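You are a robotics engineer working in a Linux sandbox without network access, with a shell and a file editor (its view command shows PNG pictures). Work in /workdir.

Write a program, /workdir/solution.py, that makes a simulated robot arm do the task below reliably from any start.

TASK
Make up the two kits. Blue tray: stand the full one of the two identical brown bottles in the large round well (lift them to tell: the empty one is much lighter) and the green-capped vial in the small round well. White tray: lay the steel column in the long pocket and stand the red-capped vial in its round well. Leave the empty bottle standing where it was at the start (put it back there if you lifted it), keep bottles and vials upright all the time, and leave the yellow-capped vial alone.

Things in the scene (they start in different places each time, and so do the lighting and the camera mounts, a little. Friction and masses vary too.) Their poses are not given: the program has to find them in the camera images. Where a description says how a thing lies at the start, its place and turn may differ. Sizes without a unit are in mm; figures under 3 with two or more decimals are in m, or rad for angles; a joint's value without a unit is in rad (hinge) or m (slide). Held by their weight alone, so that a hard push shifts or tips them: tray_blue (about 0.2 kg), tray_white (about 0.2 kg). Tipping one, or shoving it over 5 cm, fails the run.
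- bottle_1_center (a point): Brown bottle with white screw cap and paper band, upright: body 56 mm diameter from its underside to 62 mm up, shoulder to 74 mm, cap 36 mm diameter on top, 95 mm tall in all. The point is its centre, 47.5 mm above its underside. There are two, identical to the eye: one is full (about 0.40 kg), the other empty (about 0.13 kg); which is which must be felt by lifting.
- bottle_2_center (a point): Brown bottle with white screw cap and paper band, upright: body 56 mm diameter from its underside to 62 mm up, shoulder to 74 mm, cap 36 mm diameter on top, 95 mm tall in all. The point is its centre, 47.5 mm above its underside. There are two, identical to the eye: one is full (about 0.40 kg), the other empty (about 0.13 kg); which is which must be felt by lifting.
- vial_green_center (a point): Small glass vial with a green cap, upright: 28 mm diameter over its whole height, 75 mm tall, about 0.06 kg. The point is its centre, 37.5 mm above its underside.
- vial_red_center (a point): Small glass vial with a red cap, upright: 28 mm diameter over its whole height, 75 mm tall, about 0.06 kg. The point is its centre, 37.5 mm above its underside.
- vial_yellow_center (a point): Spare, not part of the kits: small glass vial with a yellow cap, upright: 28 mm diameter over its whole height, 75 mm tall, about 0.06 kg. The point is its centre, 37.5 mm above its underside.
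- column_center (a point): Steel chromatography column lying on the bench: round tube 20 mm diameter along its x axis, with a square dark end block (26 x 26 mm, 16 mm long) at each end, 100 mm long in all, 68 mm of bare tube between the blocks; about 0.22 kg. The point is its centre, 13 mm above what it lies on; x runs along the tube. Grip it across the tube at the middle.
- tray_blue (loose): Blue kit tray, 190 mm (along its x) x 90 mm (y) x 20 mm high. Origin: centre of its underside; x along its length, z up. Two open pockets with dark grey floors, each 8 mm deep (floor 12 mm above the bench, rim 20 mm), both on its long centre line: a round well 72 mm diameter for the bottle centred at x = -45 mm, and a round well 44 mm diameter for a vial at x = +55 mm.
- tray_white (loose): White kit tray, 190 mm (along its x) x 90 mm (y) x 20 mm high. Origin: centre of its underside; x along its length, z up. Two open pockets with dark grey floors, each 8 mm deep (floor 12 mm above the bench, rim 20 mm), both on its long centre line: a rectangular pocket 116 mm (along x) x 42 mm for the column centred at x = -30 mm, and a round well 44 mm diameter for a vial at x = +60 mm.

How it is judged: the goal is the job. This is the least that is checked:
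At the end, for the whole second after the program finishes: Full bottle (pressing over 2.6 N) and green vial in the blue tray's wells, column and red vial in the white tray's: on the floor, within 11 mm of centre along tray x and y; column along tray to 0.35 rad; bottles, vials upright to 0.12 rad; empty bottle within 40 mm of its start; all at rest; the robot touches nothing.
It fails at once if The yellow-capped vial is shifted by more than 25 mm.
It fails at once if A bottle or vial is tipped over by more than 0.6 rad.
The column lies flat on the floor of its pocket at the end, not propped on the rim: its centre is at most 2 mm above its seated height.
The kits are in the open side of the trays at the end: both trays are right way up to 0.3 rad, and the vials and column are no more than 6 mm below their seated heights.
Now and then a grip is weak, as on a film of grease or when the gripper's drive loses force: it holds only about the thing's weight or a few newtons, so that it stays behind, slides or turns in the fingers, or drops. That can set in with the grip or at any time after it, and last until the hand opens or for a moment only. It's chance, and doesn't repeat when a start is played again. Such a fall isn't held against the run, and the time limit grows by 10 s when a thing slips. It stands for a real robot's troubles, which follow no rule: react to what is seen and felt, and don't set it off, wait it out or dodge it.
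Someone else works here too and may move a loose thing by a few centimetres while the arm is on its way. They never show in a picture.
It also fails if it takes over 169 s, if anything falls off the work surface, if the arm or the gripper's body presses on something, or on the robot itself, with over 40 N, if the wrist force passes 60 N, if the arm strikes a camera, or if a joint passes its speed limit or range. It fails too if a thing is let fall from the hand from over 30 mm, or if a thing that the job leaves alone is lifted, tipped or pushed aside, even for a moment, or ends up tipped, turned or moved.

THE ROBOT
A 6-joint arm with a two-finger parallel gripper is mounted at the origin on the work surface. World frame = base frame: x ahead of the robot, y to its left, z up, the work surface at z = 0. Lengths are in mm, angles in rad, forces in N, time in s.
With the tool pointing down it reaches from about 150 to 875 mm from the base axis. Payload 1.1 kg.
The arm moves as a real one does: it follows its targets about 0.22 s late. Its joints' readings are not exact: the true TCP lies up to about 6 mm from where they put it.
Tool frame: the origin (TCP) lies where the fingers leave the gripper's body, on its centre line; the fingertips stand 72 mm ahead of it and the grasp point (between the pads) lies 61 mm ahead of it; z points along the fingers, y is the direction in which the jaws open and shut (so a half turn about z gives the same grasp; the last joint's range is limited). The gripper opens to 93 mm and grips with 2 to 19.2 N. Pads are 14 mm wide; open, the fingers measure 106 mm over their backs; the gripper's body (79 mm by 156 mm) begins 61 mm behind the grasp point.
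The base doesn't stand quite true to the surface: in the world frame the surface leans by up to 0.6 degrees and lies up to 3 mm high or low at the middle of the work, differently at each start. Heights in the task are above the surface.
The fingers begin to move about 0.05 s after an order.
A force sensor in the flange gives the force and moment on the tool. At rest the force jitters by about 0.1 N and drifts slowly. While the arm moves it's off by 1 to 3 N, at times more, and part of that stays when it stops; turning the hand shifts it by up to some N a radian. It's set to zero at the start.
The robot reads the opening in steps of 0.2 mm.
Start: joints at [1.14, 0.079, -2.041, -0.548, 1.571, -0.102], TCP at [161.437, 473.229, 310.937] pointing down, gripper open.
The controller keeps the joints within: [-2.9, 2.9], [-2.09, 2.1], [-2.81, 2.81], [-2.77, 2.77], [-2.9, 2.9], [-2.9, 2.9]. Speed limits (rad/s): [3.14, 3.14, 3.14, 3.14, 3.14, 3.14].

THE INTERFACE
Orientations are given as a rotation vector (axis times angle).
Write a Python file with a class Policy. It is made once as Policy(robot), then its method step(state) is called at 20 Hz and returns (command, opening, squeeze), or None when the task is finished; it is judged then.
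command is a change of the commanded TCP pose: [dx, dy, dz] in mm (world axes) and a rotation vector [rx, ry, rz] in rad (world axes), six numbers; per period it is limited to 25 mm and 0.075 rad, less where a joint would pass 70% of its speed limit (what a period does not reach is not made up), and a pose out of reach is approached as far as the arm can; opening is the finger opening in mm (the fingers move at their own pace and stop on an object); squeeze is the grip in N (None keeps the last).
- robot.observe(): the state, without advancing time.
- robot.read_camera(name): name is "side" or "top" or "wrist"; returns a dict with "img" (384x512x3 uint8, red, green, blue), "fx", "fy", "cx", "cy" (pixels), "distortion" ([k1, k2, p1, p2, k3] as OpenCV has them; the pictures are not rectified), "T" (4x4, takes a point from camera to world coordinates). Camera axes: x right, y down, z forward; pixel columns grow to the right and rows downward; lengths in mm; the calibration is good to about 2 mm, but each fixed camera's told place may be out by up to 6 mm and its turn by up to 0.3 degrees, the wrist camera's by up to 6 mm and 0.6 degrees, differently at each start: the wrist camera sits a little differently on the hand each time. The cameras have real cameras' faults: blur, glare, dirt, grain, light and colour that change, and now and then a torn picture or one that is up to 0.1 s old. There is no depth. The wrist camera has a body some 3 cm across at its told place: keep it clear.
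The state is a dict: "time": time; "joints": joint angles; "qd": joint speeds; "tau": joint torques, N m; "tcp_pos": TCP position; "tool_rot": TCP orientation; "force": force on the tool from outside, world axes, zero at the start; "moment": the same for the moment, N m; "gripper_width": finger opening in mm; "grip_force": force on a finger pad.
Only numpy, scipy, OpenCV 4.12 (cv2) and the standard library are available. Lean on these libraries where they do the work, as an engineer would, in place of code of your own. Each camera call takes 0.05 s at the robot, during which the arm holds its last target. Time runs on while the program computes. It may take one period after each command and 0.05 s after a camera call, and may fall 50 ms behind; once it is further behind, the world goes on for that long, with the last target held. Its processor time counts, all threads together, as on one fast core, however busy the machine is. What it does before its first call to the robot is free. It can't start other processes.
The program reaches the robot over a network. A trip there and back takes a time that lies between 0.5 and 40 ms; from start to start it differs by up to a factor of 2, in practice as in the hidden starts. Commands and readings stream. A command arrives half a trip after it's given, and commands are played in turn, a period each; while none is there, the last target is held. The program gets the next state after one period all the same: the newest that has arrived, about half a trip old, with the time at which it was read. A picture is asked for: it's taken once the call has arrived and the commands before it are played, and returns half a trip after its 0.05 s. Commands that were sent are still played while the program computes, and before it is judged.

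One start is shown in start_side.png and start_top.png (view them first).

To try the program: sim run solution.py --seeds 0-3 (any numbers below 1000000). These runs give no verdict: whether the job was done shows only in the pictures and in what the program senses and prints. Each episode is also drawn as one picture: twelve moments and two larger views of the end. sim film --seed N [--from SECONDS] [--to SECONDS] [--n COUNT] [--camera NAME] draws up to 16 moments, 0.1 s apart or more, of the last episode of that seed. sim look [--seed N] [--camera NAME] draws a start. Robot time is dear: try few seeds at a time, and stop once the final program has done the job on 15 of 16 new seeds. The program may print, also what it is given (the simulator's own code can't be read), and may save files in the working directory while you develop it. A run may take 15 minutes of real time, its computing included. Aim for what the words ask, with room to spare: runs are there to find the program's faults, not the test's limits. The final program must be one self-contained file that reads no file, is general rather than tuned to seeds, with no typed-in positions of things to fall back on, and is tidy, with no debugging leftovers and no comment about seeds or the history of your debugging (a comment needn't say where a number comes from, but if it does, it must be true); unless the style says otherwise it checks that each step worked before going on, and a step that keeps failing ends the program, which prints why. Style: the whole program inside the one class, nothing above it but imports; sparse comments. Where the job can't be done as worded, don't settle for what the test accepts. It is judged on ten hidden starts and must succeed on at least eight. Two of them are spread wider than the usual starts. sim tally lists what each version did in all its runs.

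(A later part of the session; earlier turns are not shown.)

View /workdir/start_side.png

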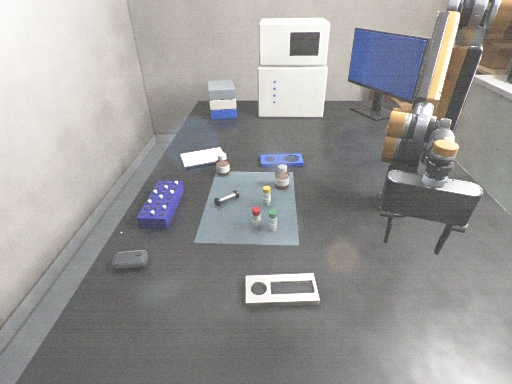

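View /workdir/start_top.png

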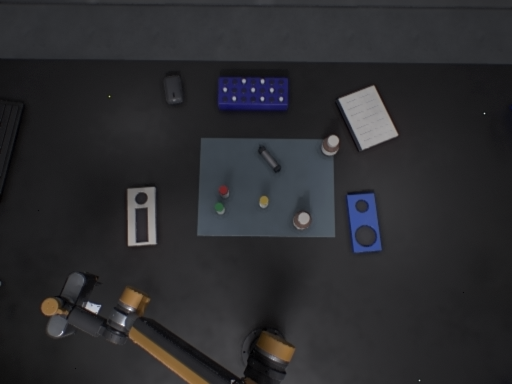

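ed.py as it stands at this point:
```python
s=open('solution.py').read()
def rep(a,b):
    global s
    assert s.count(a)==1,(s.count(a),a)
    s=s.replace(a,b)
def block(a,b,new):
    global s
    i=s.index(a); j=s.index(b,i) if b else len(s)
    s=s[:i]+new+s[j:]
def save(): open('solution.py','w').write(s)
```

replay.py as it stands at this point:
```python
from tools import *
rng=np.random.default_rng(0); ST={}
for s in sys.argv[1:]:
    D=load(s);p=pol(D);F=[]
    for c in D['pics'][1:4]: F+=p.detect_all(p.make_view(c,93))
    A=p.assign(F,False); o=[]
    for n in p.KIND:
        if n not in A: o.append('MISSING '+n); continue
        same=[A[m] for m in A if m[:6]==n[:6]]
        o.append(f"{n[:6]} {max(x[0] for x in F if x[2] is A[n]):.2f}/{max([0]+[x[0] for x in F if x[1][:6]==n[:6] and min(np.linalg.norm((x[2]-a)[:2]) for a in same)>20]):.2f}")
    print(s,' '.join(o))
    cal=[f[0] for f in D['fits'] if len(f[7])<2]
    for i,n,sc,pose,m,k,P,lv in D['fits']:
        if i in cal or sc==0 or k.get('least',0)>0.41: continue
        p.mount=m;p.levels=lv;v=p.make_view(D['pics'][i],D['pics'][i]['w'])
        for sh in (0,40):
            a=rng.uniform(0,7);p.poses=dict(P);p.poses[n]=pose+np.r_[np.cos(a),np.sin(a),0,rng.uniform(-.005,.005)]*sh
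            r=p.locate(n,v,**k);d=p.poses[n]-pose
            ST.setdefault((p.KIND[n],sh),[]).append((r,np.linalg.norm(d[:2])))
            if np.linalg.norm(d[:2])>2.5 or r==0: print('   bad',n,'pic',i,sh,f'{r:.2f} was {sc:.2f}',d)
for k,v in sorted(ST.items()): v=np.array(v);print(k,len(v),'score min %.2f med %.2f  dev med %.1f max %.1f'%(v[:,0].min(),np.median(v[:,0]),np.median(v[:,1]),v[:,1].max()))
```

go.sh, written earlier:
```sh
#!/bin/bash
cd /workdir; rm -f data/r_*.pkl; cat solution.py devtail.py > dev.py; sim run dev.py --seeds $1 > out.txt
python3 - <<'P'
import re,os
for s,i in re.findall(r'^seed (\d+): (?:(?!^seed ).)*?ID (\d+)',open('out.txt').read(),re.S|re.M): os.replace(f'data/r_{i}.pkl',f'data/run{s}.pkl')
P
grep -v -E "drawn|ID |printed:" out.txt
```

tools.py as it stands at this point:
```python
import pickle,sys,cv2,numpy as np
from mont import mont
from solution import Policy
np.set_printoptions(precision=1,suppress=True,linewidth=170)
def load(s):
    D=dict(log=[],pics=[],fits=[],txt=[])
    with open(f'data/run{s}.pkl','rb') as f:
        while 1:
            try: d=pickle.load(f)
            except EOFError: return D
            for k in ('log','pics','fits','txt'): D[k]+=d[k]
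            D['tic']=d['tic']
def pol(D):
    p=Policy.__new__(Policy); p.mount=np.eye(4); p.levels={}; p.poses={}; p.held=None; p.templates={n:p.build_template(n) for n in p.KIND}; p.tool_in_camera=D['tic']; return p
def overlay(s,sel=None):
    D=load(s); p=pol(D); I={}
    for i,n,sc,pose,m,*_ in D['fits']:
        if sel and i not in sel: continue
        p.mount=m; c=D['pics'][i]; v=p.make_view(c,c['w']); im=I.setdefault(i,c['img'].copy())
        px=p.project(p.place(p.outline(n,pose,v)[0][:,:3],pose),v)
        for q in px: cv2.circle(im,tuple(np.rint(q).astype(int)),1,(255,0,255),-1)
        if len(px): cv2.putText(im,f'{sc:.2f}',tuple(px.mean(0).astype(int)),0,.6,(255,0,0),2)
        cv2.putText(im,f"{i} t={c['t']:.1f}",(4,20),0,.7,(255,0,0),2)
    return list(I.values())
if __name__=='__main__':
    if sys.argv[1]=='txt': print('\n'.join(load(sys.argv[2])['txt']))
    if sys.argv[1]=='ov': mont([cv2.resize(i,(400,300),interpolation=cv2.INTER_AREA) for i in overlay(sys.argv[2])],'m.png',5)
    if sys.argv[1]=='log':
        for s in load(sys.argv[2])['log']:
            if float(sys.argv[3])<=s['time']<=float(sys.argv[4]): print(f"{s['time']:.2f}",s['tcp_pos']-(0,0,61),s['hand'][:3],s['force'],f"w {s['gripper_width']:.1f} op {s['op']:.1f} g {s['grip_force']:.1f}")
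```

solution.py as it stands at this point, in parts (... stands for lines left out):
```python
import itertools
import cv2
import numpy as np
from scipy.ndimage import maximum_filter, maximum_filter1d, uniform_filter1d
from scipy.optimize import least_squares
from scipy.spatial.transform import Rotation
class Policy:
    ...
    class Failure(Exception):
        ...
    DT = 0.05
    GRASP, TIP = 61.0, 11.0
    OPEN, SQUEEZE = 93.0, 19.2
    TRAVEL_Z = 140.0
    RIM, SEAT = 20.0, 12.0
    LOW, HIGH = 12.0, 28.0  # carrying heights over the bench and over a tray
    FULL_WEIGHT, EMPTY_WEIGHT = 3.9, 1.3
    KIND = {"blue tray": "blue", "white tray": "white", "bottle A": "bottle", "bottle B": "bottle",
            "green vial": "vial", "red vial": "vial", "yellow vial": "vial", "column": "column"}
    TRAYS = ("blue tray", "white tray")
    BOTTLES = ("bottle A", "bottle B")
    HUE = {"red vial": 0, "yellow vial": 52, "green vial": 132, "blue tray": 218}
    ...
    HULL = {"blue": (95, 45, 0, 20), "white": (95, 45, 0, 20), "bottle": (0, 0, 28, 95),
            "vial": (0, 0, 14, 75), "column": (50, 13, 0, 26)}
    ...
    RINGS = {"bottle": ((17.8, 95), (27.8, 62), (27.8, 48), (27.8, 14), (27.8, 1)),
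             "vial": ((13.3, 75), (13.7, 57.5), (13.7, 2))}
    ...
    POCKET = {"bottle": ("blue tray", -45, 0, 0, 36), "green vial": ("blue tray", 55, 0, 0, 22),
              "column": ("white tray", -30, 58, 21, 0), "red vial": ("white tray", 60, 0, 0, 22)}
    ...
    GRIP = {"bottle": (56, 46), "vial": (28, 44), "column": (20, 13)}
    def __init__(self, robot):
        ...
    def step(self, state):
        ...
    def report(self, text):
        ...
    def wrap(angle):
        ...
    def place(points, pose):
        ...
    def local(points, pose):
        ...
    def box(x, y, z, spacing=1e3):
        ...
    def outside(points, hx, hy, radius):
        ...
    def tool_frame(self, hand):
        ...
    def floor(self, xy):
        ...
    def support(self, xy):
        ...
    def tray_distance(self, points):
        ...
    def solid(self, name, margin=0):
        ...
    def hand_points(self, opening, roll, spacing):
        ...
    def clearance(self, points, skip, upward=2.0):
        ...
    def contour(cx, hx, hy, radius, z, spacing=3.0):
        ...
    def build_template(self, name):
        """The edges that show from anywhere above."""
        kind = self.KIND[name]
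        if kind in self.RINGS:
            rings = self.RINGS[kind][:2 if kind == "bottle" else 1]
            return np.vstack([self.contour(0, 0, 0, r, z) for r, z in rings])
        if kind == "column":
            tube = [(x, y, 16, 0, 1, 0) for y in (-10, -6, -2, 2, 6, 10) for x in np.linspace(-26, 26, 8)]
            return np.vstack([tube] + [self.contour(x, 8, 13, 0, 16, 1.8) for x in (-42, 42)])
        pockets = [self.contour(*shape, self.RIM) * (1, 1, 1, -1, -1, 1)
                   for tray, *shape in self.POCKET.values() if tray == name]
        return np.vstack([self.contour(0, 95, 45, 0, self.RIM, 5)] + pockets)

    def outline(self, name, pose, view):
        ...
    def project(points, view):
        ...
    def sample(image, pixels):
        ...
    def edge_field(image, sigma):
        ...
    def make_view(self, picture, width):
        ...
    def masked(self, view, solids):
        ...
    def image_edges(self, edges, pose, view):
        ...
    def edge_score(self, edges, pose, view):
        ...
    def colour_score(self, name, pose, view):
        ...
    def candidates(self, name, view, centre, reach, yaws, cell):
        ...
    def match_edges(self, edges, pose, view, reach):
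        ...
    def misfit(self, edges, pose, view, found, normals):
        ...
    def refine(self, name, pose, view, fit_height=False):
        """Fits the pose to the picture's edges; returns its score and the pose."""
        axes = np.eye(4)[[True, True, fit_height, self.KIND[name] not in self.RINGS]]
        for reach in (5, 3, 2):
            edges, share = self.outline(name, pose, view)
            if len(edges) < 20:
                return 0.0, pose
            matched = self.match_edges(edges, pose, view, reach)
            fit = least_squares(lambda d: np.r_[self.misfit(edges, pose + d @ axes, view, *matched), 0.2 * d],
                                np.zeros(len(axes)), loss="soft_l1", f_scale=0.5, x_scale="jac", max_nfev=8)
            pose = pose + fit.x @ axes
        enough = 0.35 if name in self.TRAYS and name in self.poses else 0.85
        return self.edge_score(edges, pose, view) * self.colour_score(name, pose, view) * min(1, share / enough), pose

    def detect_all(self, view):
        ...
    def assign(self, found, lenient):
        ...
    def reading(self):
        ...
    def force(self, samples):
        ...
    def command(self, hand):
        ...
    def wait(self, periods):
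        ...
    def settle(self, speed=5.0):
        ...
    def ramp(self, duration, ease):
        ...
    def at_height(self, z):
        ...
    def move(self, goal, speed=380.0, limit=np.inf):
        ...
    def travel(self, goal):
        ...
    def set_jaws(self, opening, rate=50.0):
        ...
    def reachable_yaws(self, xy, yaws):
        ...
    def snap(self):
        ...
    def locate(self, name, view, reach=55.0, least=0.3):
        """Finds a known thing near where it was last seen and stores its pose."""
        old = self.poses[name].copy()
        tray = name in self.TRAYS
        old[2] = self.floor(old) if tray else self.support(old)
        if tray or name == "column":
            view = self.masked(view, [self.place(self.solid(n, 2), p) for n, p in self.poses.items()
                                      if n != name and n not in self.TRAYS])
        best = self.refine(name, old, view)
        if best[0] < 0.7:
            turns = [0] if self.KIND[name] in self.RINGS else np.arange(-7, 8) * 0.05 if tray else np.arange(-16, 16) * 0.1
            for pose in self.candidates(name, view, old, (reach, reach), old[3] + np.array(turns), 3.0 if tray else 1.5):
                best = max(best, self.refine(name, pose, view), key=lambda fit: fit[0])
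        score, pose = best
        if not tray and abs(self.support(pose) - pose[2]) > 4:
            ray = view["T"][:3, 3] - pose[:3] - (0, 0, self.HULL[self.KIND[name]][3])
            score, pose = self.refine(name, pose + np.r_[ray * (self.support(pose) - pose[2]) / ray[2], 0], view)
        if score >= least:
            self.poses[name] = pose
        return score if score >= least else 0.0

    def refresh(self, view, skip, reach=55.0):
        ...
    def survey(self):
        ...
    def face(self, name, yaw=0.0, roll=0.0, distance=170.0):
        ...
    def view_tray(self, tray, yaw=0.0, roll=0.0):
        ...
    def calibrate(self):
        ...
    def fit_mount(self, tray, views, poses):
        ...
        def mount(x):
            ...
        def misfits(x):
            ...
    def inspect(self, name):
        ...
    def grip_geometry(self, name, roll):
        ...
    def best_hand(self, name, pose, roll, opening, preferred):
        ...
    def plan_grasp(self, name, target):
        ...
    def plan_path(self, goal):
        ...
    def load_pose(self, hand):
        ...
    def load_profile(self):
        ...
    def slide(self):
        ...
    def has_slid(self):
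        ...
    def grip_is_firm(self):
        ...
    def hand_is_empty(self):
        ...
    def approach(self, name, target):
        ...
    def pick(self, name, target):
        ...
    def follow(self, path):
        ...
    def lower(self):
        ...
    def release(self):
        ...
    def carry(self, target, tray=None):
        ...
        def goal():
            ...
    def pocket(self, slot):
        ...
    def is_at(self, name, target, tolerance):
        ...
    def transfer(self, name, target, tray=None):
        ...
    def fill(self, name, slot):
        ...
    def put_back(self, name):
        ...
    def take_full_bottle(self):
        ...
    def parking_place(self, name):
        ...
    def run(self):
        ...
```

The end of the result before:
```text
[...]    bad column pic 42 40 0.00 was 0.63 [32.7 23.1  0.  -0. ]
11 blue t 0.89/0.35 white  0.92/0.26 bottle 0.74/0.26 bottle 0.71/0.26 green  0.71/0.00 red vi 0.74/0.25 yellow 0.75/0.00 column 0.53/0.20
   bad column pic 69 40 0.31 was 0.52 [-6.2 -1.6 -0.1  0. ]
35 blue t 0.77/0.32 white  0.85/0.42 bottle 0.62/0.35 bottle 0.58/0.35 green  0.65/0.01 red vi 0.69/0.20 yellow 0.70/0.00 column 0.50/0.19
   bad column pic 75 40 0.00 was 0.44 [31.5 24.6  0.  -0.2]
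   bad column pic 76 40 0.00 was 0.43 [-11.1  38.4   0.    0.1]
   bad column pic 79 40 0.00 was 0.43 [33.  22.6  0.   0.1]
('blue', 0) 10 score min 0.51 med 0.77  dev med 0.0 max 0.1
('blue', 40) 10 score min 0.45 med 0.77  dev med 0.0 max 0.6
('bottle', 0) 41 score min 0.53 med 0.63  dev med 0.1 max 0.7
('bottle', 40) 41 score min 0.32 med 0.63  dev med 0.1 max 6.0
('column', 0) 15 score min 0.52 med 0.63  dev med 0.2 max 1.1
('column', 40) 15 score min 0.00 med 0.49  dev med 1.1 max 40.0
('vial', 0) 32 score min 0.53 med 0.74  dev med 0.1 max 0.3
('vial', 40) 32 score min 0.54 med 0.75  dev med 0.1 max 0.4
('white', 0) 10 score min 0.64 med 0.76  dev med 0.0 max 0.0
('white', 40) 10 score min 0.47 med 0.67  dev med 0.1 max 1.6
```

```bash
cd /workdir; python3 - <<'E'
from ed import *
rep("self.contour(x, 8, 13, 0, 16, 1.8) for x in (-42, 42)","self.contour(x, 7.5, 12.5, 0, 23, 1.7) for x in (-42, 42)")
rep('''        for reach in (5, 3, 2):
''','''        scale = view["fx"] / (view["T"][2, 3] - pose[2])
        for reach in (max(5, round(4 * scale)), 4, 3, 2):
''')
rep('''        if score >= least:
            self.poses[name] = pose
        return score if score >= least else 0.0
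''','''        if score < (least if np.linalg.norm((pose - old)[:2]) < 8 else max(least, 0.4)):
            return 0.0
        self.poses[name] = pose
        return score
''')
save()
E
python3 replay.py 0 1 3 11 35; ./go.sh 100-103
```

```text
0 blue t 0.82/0.28 white  0.77/0.45 bottle 0.63/0.31 bottle 0.57/0.31 green  0.67/0.07 red vi 0.68/0.00 yellow 0.42/0.00 column 0.55/0.18
   bad bottle B pic 27 40 0.00 was 0.52 [30.7 25.7  0.   0.2]
1 blue t 0.86/0.33 white  0.92/0.47 bottle 0.77/0.00 bottle 0.74/0.00 green  0.69/0.00 red vi 0.73/0.10 yellow 0.74/0.00 column 0.61/0.16
3 blue t 0.92/0.37 white  0.94/0.48 bottle 0.86/0.40 bottle 0.82/0.40 green  0.80/0.00 red vi 0.87/0.17 yellow 0.85/0.00 column 0.55/0.27
11 blue t 0.89/0.35 white  0.92/0.27 bottle 0.74/0.25 bottle 0.71/0.25 green  0.71/0.00 red vi 0.74/0.25 yellow 0.75/0.00 column 0.53/0.34
   bad column pic 69 0 0.65 was 0.52 [-2.6  2.1 -0.  -0. ]
   bad column pic 69 40 0.62 was 0.52 [-2.5  1.3 -0.1 -0. ]
35 blue t 0.76/0.32 white  0.85/0.42 bottle 0.62/0.35 bottle 0.58/0.35 green  0.65/0.00 red vi 0.69/0.20 yellow 0.70/0.00 column 0.50/0.00
   bad column pic 79 40 0.00 was 0.43 [33.  22.6  0.   0.1]
('blue', 0) 10 score min 0.51 med 0.77  dev med 0.0 max 0.1
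('blue', 40) 10 score min 0.51 med 0.77  dev med 0.0 max 0.1
('bottle', 0) 41 score min 0.53 med 0.63  dev med 0.1 max 0.7
('bottle', 40) 41 score min 0.00 med 0.63  dev med 0.1 max 40.0
('column', 0) 15 score min 0.52 med 0.63  dev med 0.3 max 3.3
('column', 40) 15 score min 0.00 med 0.62  dev med 0.4 max 40.0
('vial', 0) 32 score min 0.53 med 0.74  dev med 0.1 max 0.3
('vial', 40) 32 score min 0.54 med 0.75  dev med 0.1 max 0.3
('white', 0) 10 score min 0.64 med 0.76  dev med 0.0 max 0.1
('white', 40) 10 score min 0.64 med 0.75  dev med 0.0 max 0.1
seed 100: ran (83.64 s, 6.29 s of it while the program computed)
  peaks (forces smoothed over 0.04 s; joint_speed as a share of its limit): {'wrist_N': 9.42, 'joint_speed': 0.46}
     27.9 s: bottle B weighs 3.9 N
     35.5 s: bottle B in place, 1.2 mm off centre
     49.3 s: green vial in place, 0.6 mm off centre
     64.7 s: red vial in place, 0.1 mm off centre
     80.5 s: column in place, 1.7 mm off centre
     82.3 s: both kits are made up
seed 101: ran (117.06 s, 6.26 s of it while the program computed)
  peaks (forces smoothed over 0.04 s; joint_speed as a share of its limit): {'wrist_N': 8.16, 'joint_speed': 0.47}
     28.8 s: bottle B weighs 1.5 N
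     32.9 s: bottle B in place, 1.1 mm off centre
     42.1 s: the bottle A did not stay in the grip
     50.2 s: bottle A weighs 4.1 N
     59.5 s: bottle A in place, 0.8 mm off centre
     64.8 s: the green vial did not stay in the grip
     78.8 s: green vial in place, 0.7 mm off centre
     95.2 s: red vial in place, 1.1 mm off centre
    113.9 s: column in place, 1.5 mm off centre
    115.7 s: both kits are made up
seed 102: ran (101.54 s, 6.78 s of it while the program computed)
  peaks (forces smoothed over 0.04 s; joint_speed as a share of its limit): {'wrist_N': 8.77, 'joint_speed': 0.49}; upsets: ['bottle_1 was moved 26 mm at 12.0 s']
     27.8 s: bottle A weighs 1.7 N
     32.1 s: bottle A in place, 2.1 mm off centre
     41.3 s: bottle B weighs 3.9 N
     52.4 s: bottle B in place, 0.7 mm off centre
     66.0 s: green vial in place, 0.7 mm off centre
     83.1 s: red vial in place, 0.7 mm off centre
     98.3 s: column in place, 1.4 mm off centre
    100.2 s: both kits are made up
seed 103: stopped at 110.55 s: the program stopped with an error, or used up its computing time (110.55 s, 10.21 s of it while the program computed)
  peaks (forces smoothed over 0.04 s; joint_speed as a share of its limit): {'wrist_N': 9.57, 'joint_speed': 0.45}; upsets: ['bottle_1 was moved 18 mm at 26.9 s']
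    Traceback (most recent call last):
      File "/workdir/dev.py", line 950, in step
        with open(f'data/r_{self.id}.pkl', 'ab') as f: pickle.dump(dict(self.D, tic=self.tool_in_camera, pics=[p for p in self.D['pics'] if p]), f)
                                                       ~~~~~~~~~~~^^^^^^^^^^^^^^^^^^^^^^^^^^^^^^^^^^^^^^^^^^^^^^^^^^^^^^^^^^^^^^^^^^^^^^^^^^^^^^^^^
    OSError: [Errno 27] File too large
     37.3 s: bottle A weighs 1.4 N
     41.3 s: bottle A in place, 1.4 mm off centre
     48.9 s: bottle B weighs 4.1 N
     58.7 s: bottle B in place, 0.1 mm off centre
     78.4 s: green vial in place, 1.0 mm off centre
     95.1 s: red vial in place, 0.9 mm off centre
    110.1 s: column in place, 1.2 mm off centre
4 run
```

```bash
cd /workdir; sed -i "s|open(f'data/r_{self.id}.pkl', 'ab')|open(f'data/r_{self.id}_{len(self.D[\"pics\"])//30:02d}.pkl', 'ab')|" devtail.py
sed -i "s|os.replace(f'data/r_{i}.pkl',f'data/run{s}.pkl')|os.system(f'cat data/r_{i}_*.pkl > data/run{s}.pkl')|" go.sh; df -h . | tail -1
python3 tools.py txt 103 | grep -E "survey"; for s in 100 101 102 103; do echo == $s; python3 tools.py txt $s | grep -E "mount|lower|approach|path|slide (nan|-?[1-9][0-9]*\.)" | cut -c1-75 | tr '\n' ';'; echo; done; python3 replay.py 100 101 102 103
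python3 - <<'E'
from tools import *
import glob
I=[c['img'] for c in load(103)['pics'][1:7]]+[c['img'] for c in load(101)['pics'][1:3]]
for s in (100,101,102,103):
    f=cv2.imread(glob.glob(f'pics/film_*_{s}.png')[0])[675:,:,::-1]; I+=[cv2.resize(f[:,:600],(512,384)),cv2.resize(f[:,600:],(512,384))]
mont(I,'m.png',4)
E
```

View /workdir/m.png

```text
/dev/vda        252G  3.0G   79G   4% /
== 100
 17.33 mount True [ 1.3 -4.5  4.2] [-0.14, -0.06, -0.13] [[647.9, -304.6, 5; 24.53 approach bottle B True gap 32.1; 27.93 path 174 vs 172 0.03s; 33.27 lower 0.7; 39.87 approach green vial True gap 20.1; 41.83 path 130 vs 126 0.04s; 47.07 lower 0.3; 54.03 approach red vial True gap 21.6; 56.00 path 260 vs 249 0.03s; 62.42 lower -0.2; 70.38 approach column True gap 36.1; 72.34 path 224 vs 216 0.03s; 78.20 lower 0.0;
== 101
 17.51 mount True [ 0.5 -3.1  4. ] [0.1, -0.04, -0.04] [[555.4, -400.1, 6.9; 25.42 approach bottle B True gap 77.6; 30.57 lower -0.0; 37.48 approach bottle A True gap 23.9; 40.88 slide 3.0 pic21; 40.88 slide 3.0 pic22; 42.15 lower 2.8; 46.83 approach bottle A True gap 24.9; 50.23 path 284 vs 251 0.03s; 57.26 lower -0.4; 63.71 approach green vial True gap 35.3; 69.38 approach green vial True gap 35.3; 71.35 path 189 vs 189 0.02s; 76.47 lower 6.0; 76.47 slide 4.5 pic67; 76.47 slide 4.5 pic68; 84.50 approach red vial True gap 31.2; 86.47 path 180 vs 164 0.03s; 92.92 lower 2.2;100.78 approach column True gap 34.9;102.74 path 669 vs 558 0.20s;111.62 lower -2.0;
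== 102
 17.26 mount True [ 1.4  3.3 -1.1] [-0.02, -0.09, 0.01] [[642.5, -212.3, -2; 24.43 approach bottle A True gap 54.1; 29.78 lower 0.0; 37.87 approach bottle B True gap 17.7; 41.27 path 500 vs 338 0.20s; 50.13 lower 1.2; 56.83 approach green vial True gap 41.5; 58.79 path 135 vs 134 0.03s; 63.79 lower 0.8; 71.05 approach red vial True gap 42.2; 73.02 path 226 vs 223 0.03s; 80.83 lower -2.6; 88.22 approach column True gap 35.3; 90.19 path 262 vs 260 0.04s; 96.01 lower -0.0;
== 103

100 blue t 0.90/0.38 white  0.95/0.52 bottle 0.73/0.32 bottle 0.71/0.32 green  0.74/0.00 red vi 0.80/0.09 yellow 0.78/0.00 column 0.61/0.16
101 blue t 0.77/0.37 white  0.89/0.44 bottle 0.76/0.00 bottle 0.76/0.00 green  0.68/0.00 red vi 0.79/0.22 yellow 0.76/0.00 column 0.54/0.22
102 blue t 0.88/0.34 white  0.95/0.28 bottle 0.80/0.39 bottle 0.79/0.39 green  0.76/0.00 red vi 0.76/0.04 yellow 0.86/0.12 column 0.58/0.00
Traceback (most recent call last):
  File "/workdir/tools.py", line 26, in <module>
    if sys.argv[1]=='txt': print('\n'.join(load(sys.argv[2])['txt']))
                                           ~~~~^^^^^^^^^^^^^
  File "/workdir/tools.py", line 9, in load
    try: d=pickle.load(f)
           ~~~~~~~~~~~^^^
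_pickle.UnpicklingError: pickle data was truncated
Traceback (most recent call last):
  File "/workdir/tools.py", line 26, in <module>
    if sys.argv[1]=='txt': print('\n'.join(load(sys.argv[2])['txt']))
                                           ~~~~^^^^^^^^^^^^^
  File "/workdir/tools.py", line 9, in load
    try: d=pickle.load(f)
           ~~~~~~~~~~~^^^
_pickle.UnpicklingError: pickle data was truncated
Traceback (most recent call last):
  File "/workdir/replay.py", line 4, in <module>
    D=load(s);p=pol(D);F=[]
  File "/workdir/tools.py", line 9, in load
    try: d=pickle.load(f)
           ~~~~~~~~~~~^^^
_pickle.UnpicklingError: pickle data was truncated
Traceback (most recent call last):
  File "<stdin>", line 3, in <module>
  File "/workdir/tools.py", line 9, in load
    try: d=pickle.load(f)
           ~~~~~~~~~~~^^^
_pickle.UnpicklingError: pickle data was truncated
```

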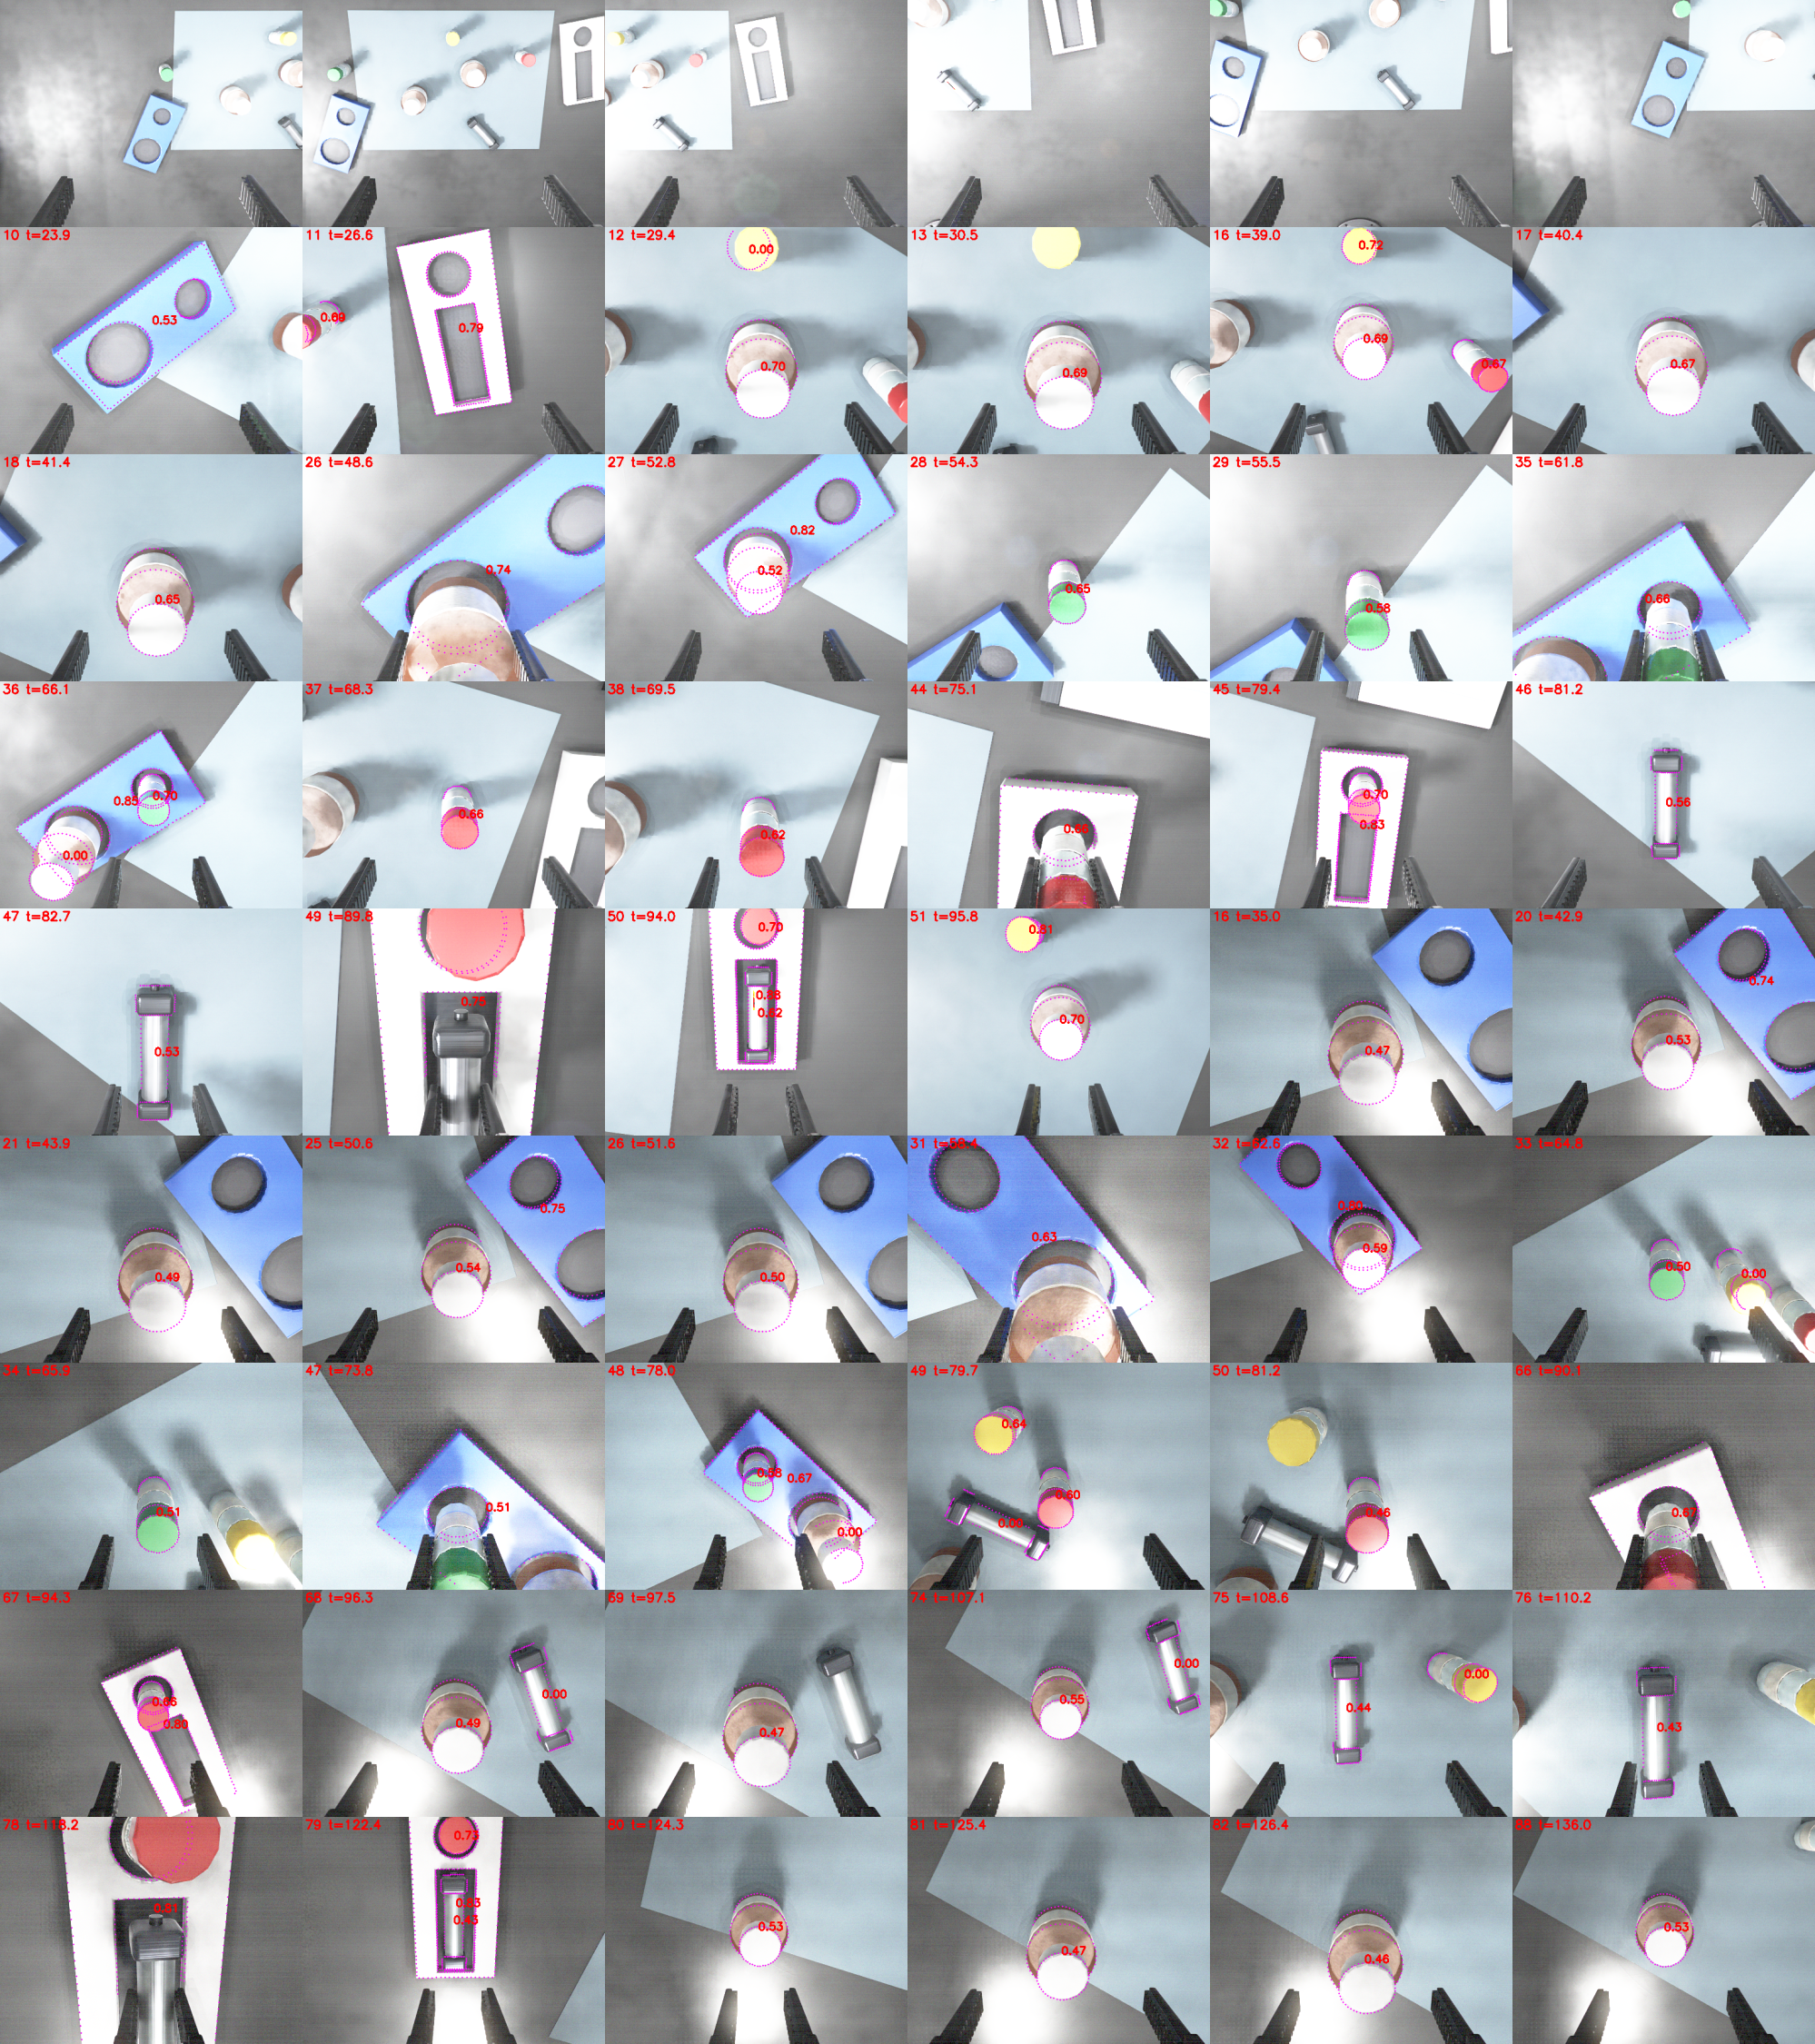

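```bash
cd /workdir; sed -i 's/except EOFError/except (EOFError,pickle.UnpicklingError)/' tools.py
python3 tools.py txt 103 | grep -E "survey|mount|lower"; python3 replay.py 103
python3 - <<'E'
from tools import *
import glob
I=[c['img'] for c in load(103)['pics'][1:5]]
for s in (100,101,102,103):
    g=glob.glob(f'pics/film_*_{s}.png')
    if g: f=cv2.imread(g[0])[675:,:,::-1]; I+=[cv2.resize(f[:,600:],(512,384))]
mont(I,'m.png',4)
E
```

View /workdir/m.png

```text
  9.13 survey blue tray [ 465.8 -364.7    0.     0.3] 0.92 false 0.38
  9.13 survey white tray [393.5 358.5   0.    0.1] 0.84 false 0.35
  9.13 survey red vial [642.3  29.1   0.    0. ] 0.79 false 0.08
  9.13 survey yellow vial [465.1   9.9   0.    0. ] 0.78 false 0.00
  9.13 survey bottle A [520.9 -87.    0.    0. ] 0.79 false 0.46
  9.13 survey bottle B [ 455.4 -176.2    0.     0. ] 0.77 false 0.46
  9.13 survey column [488.9  77.9   0.    2.7] 0.57 false 0.28
 17.42 survey blue tray [ 465.8 -364.7    0.     0.3] 0.92 false 0.38
 17.42 survey white tray [393.4 358.1   0.    0.1] 0.85 false 0.35
 17.42 survey red vial [642.3  29.    0.    0. ] 0.85 false 0.19
 17.42 survey yellow vial [464.9   9.3   0.    0. ] 0.81 false 0.07
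 17.42 survey green vial [367.9 263.3   0.    0. ] 0.75 false 0.00
 17.42 survey bottle A [ 455.3 -176.8    0.     0. ] 0.82 false 0.48
 17.42 survey bottle B [520.8 -87.6   0.    0. ] 0.79 false 0.48
 17.42 survey column [487.4  74.7   0.    2.7] 0.72 false 0.28
 25.48 mount True [-2.7 -2.   3.5] [0.24, 0.13, 0.15] [[397.7, 356.8, 2.7], [397.4, 355.3, 2.3], [393.7, 357.0, 2.7], [394.2, 356.3, 2.2]] [395.7 359.   -1.2   0.1]
 39.04 lower -0.0
 56.42 lower 0.2
 76.18 lower 2.4
 92.88 lower -1.7
107.93 lower 3.7
103 blue t 0.92/0.38 white  0.84/0.35 bottle 0.79/0.46 bottle 0.77/0.46 MISSING green vial red vi 0.79/0.08 yellow 0.78/0.00 column 0.57/0.28
('blue', 0) 2 score min 0.85 med 0.87  dev med 0.0 max 0.0
('blue', 40) 2 score min 0.85 med 0.87  dev med 0.0 max 0.0
('bottle', 0) 6 score min 0.72 med 0.77  dev med 0.0 max 0.0
('bottle', 40) 6 score min 0.73 med 0.77  dev med 0.1 max 0.1
('column', 0) 2 score min 0.70 med 0.70  dev med 0.0 max 0.0
('column', 40) 2 score min 0.70 med 0.70  dev med 0.1 max 0.1
('vial', 0) 6 score min 0.75 med 0.78  dev med 0.0 max 0.0
('vial', 40) 6 score min 0.76 med 0.78  dev med 0.1 max 0.1
('white', 0) 2 score min 0.80 med 0.84  dev med 0.0 max 0.0
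('white', 40) 2 score min 0.80 med 0.84  dev med 0.0 max 0.0
```

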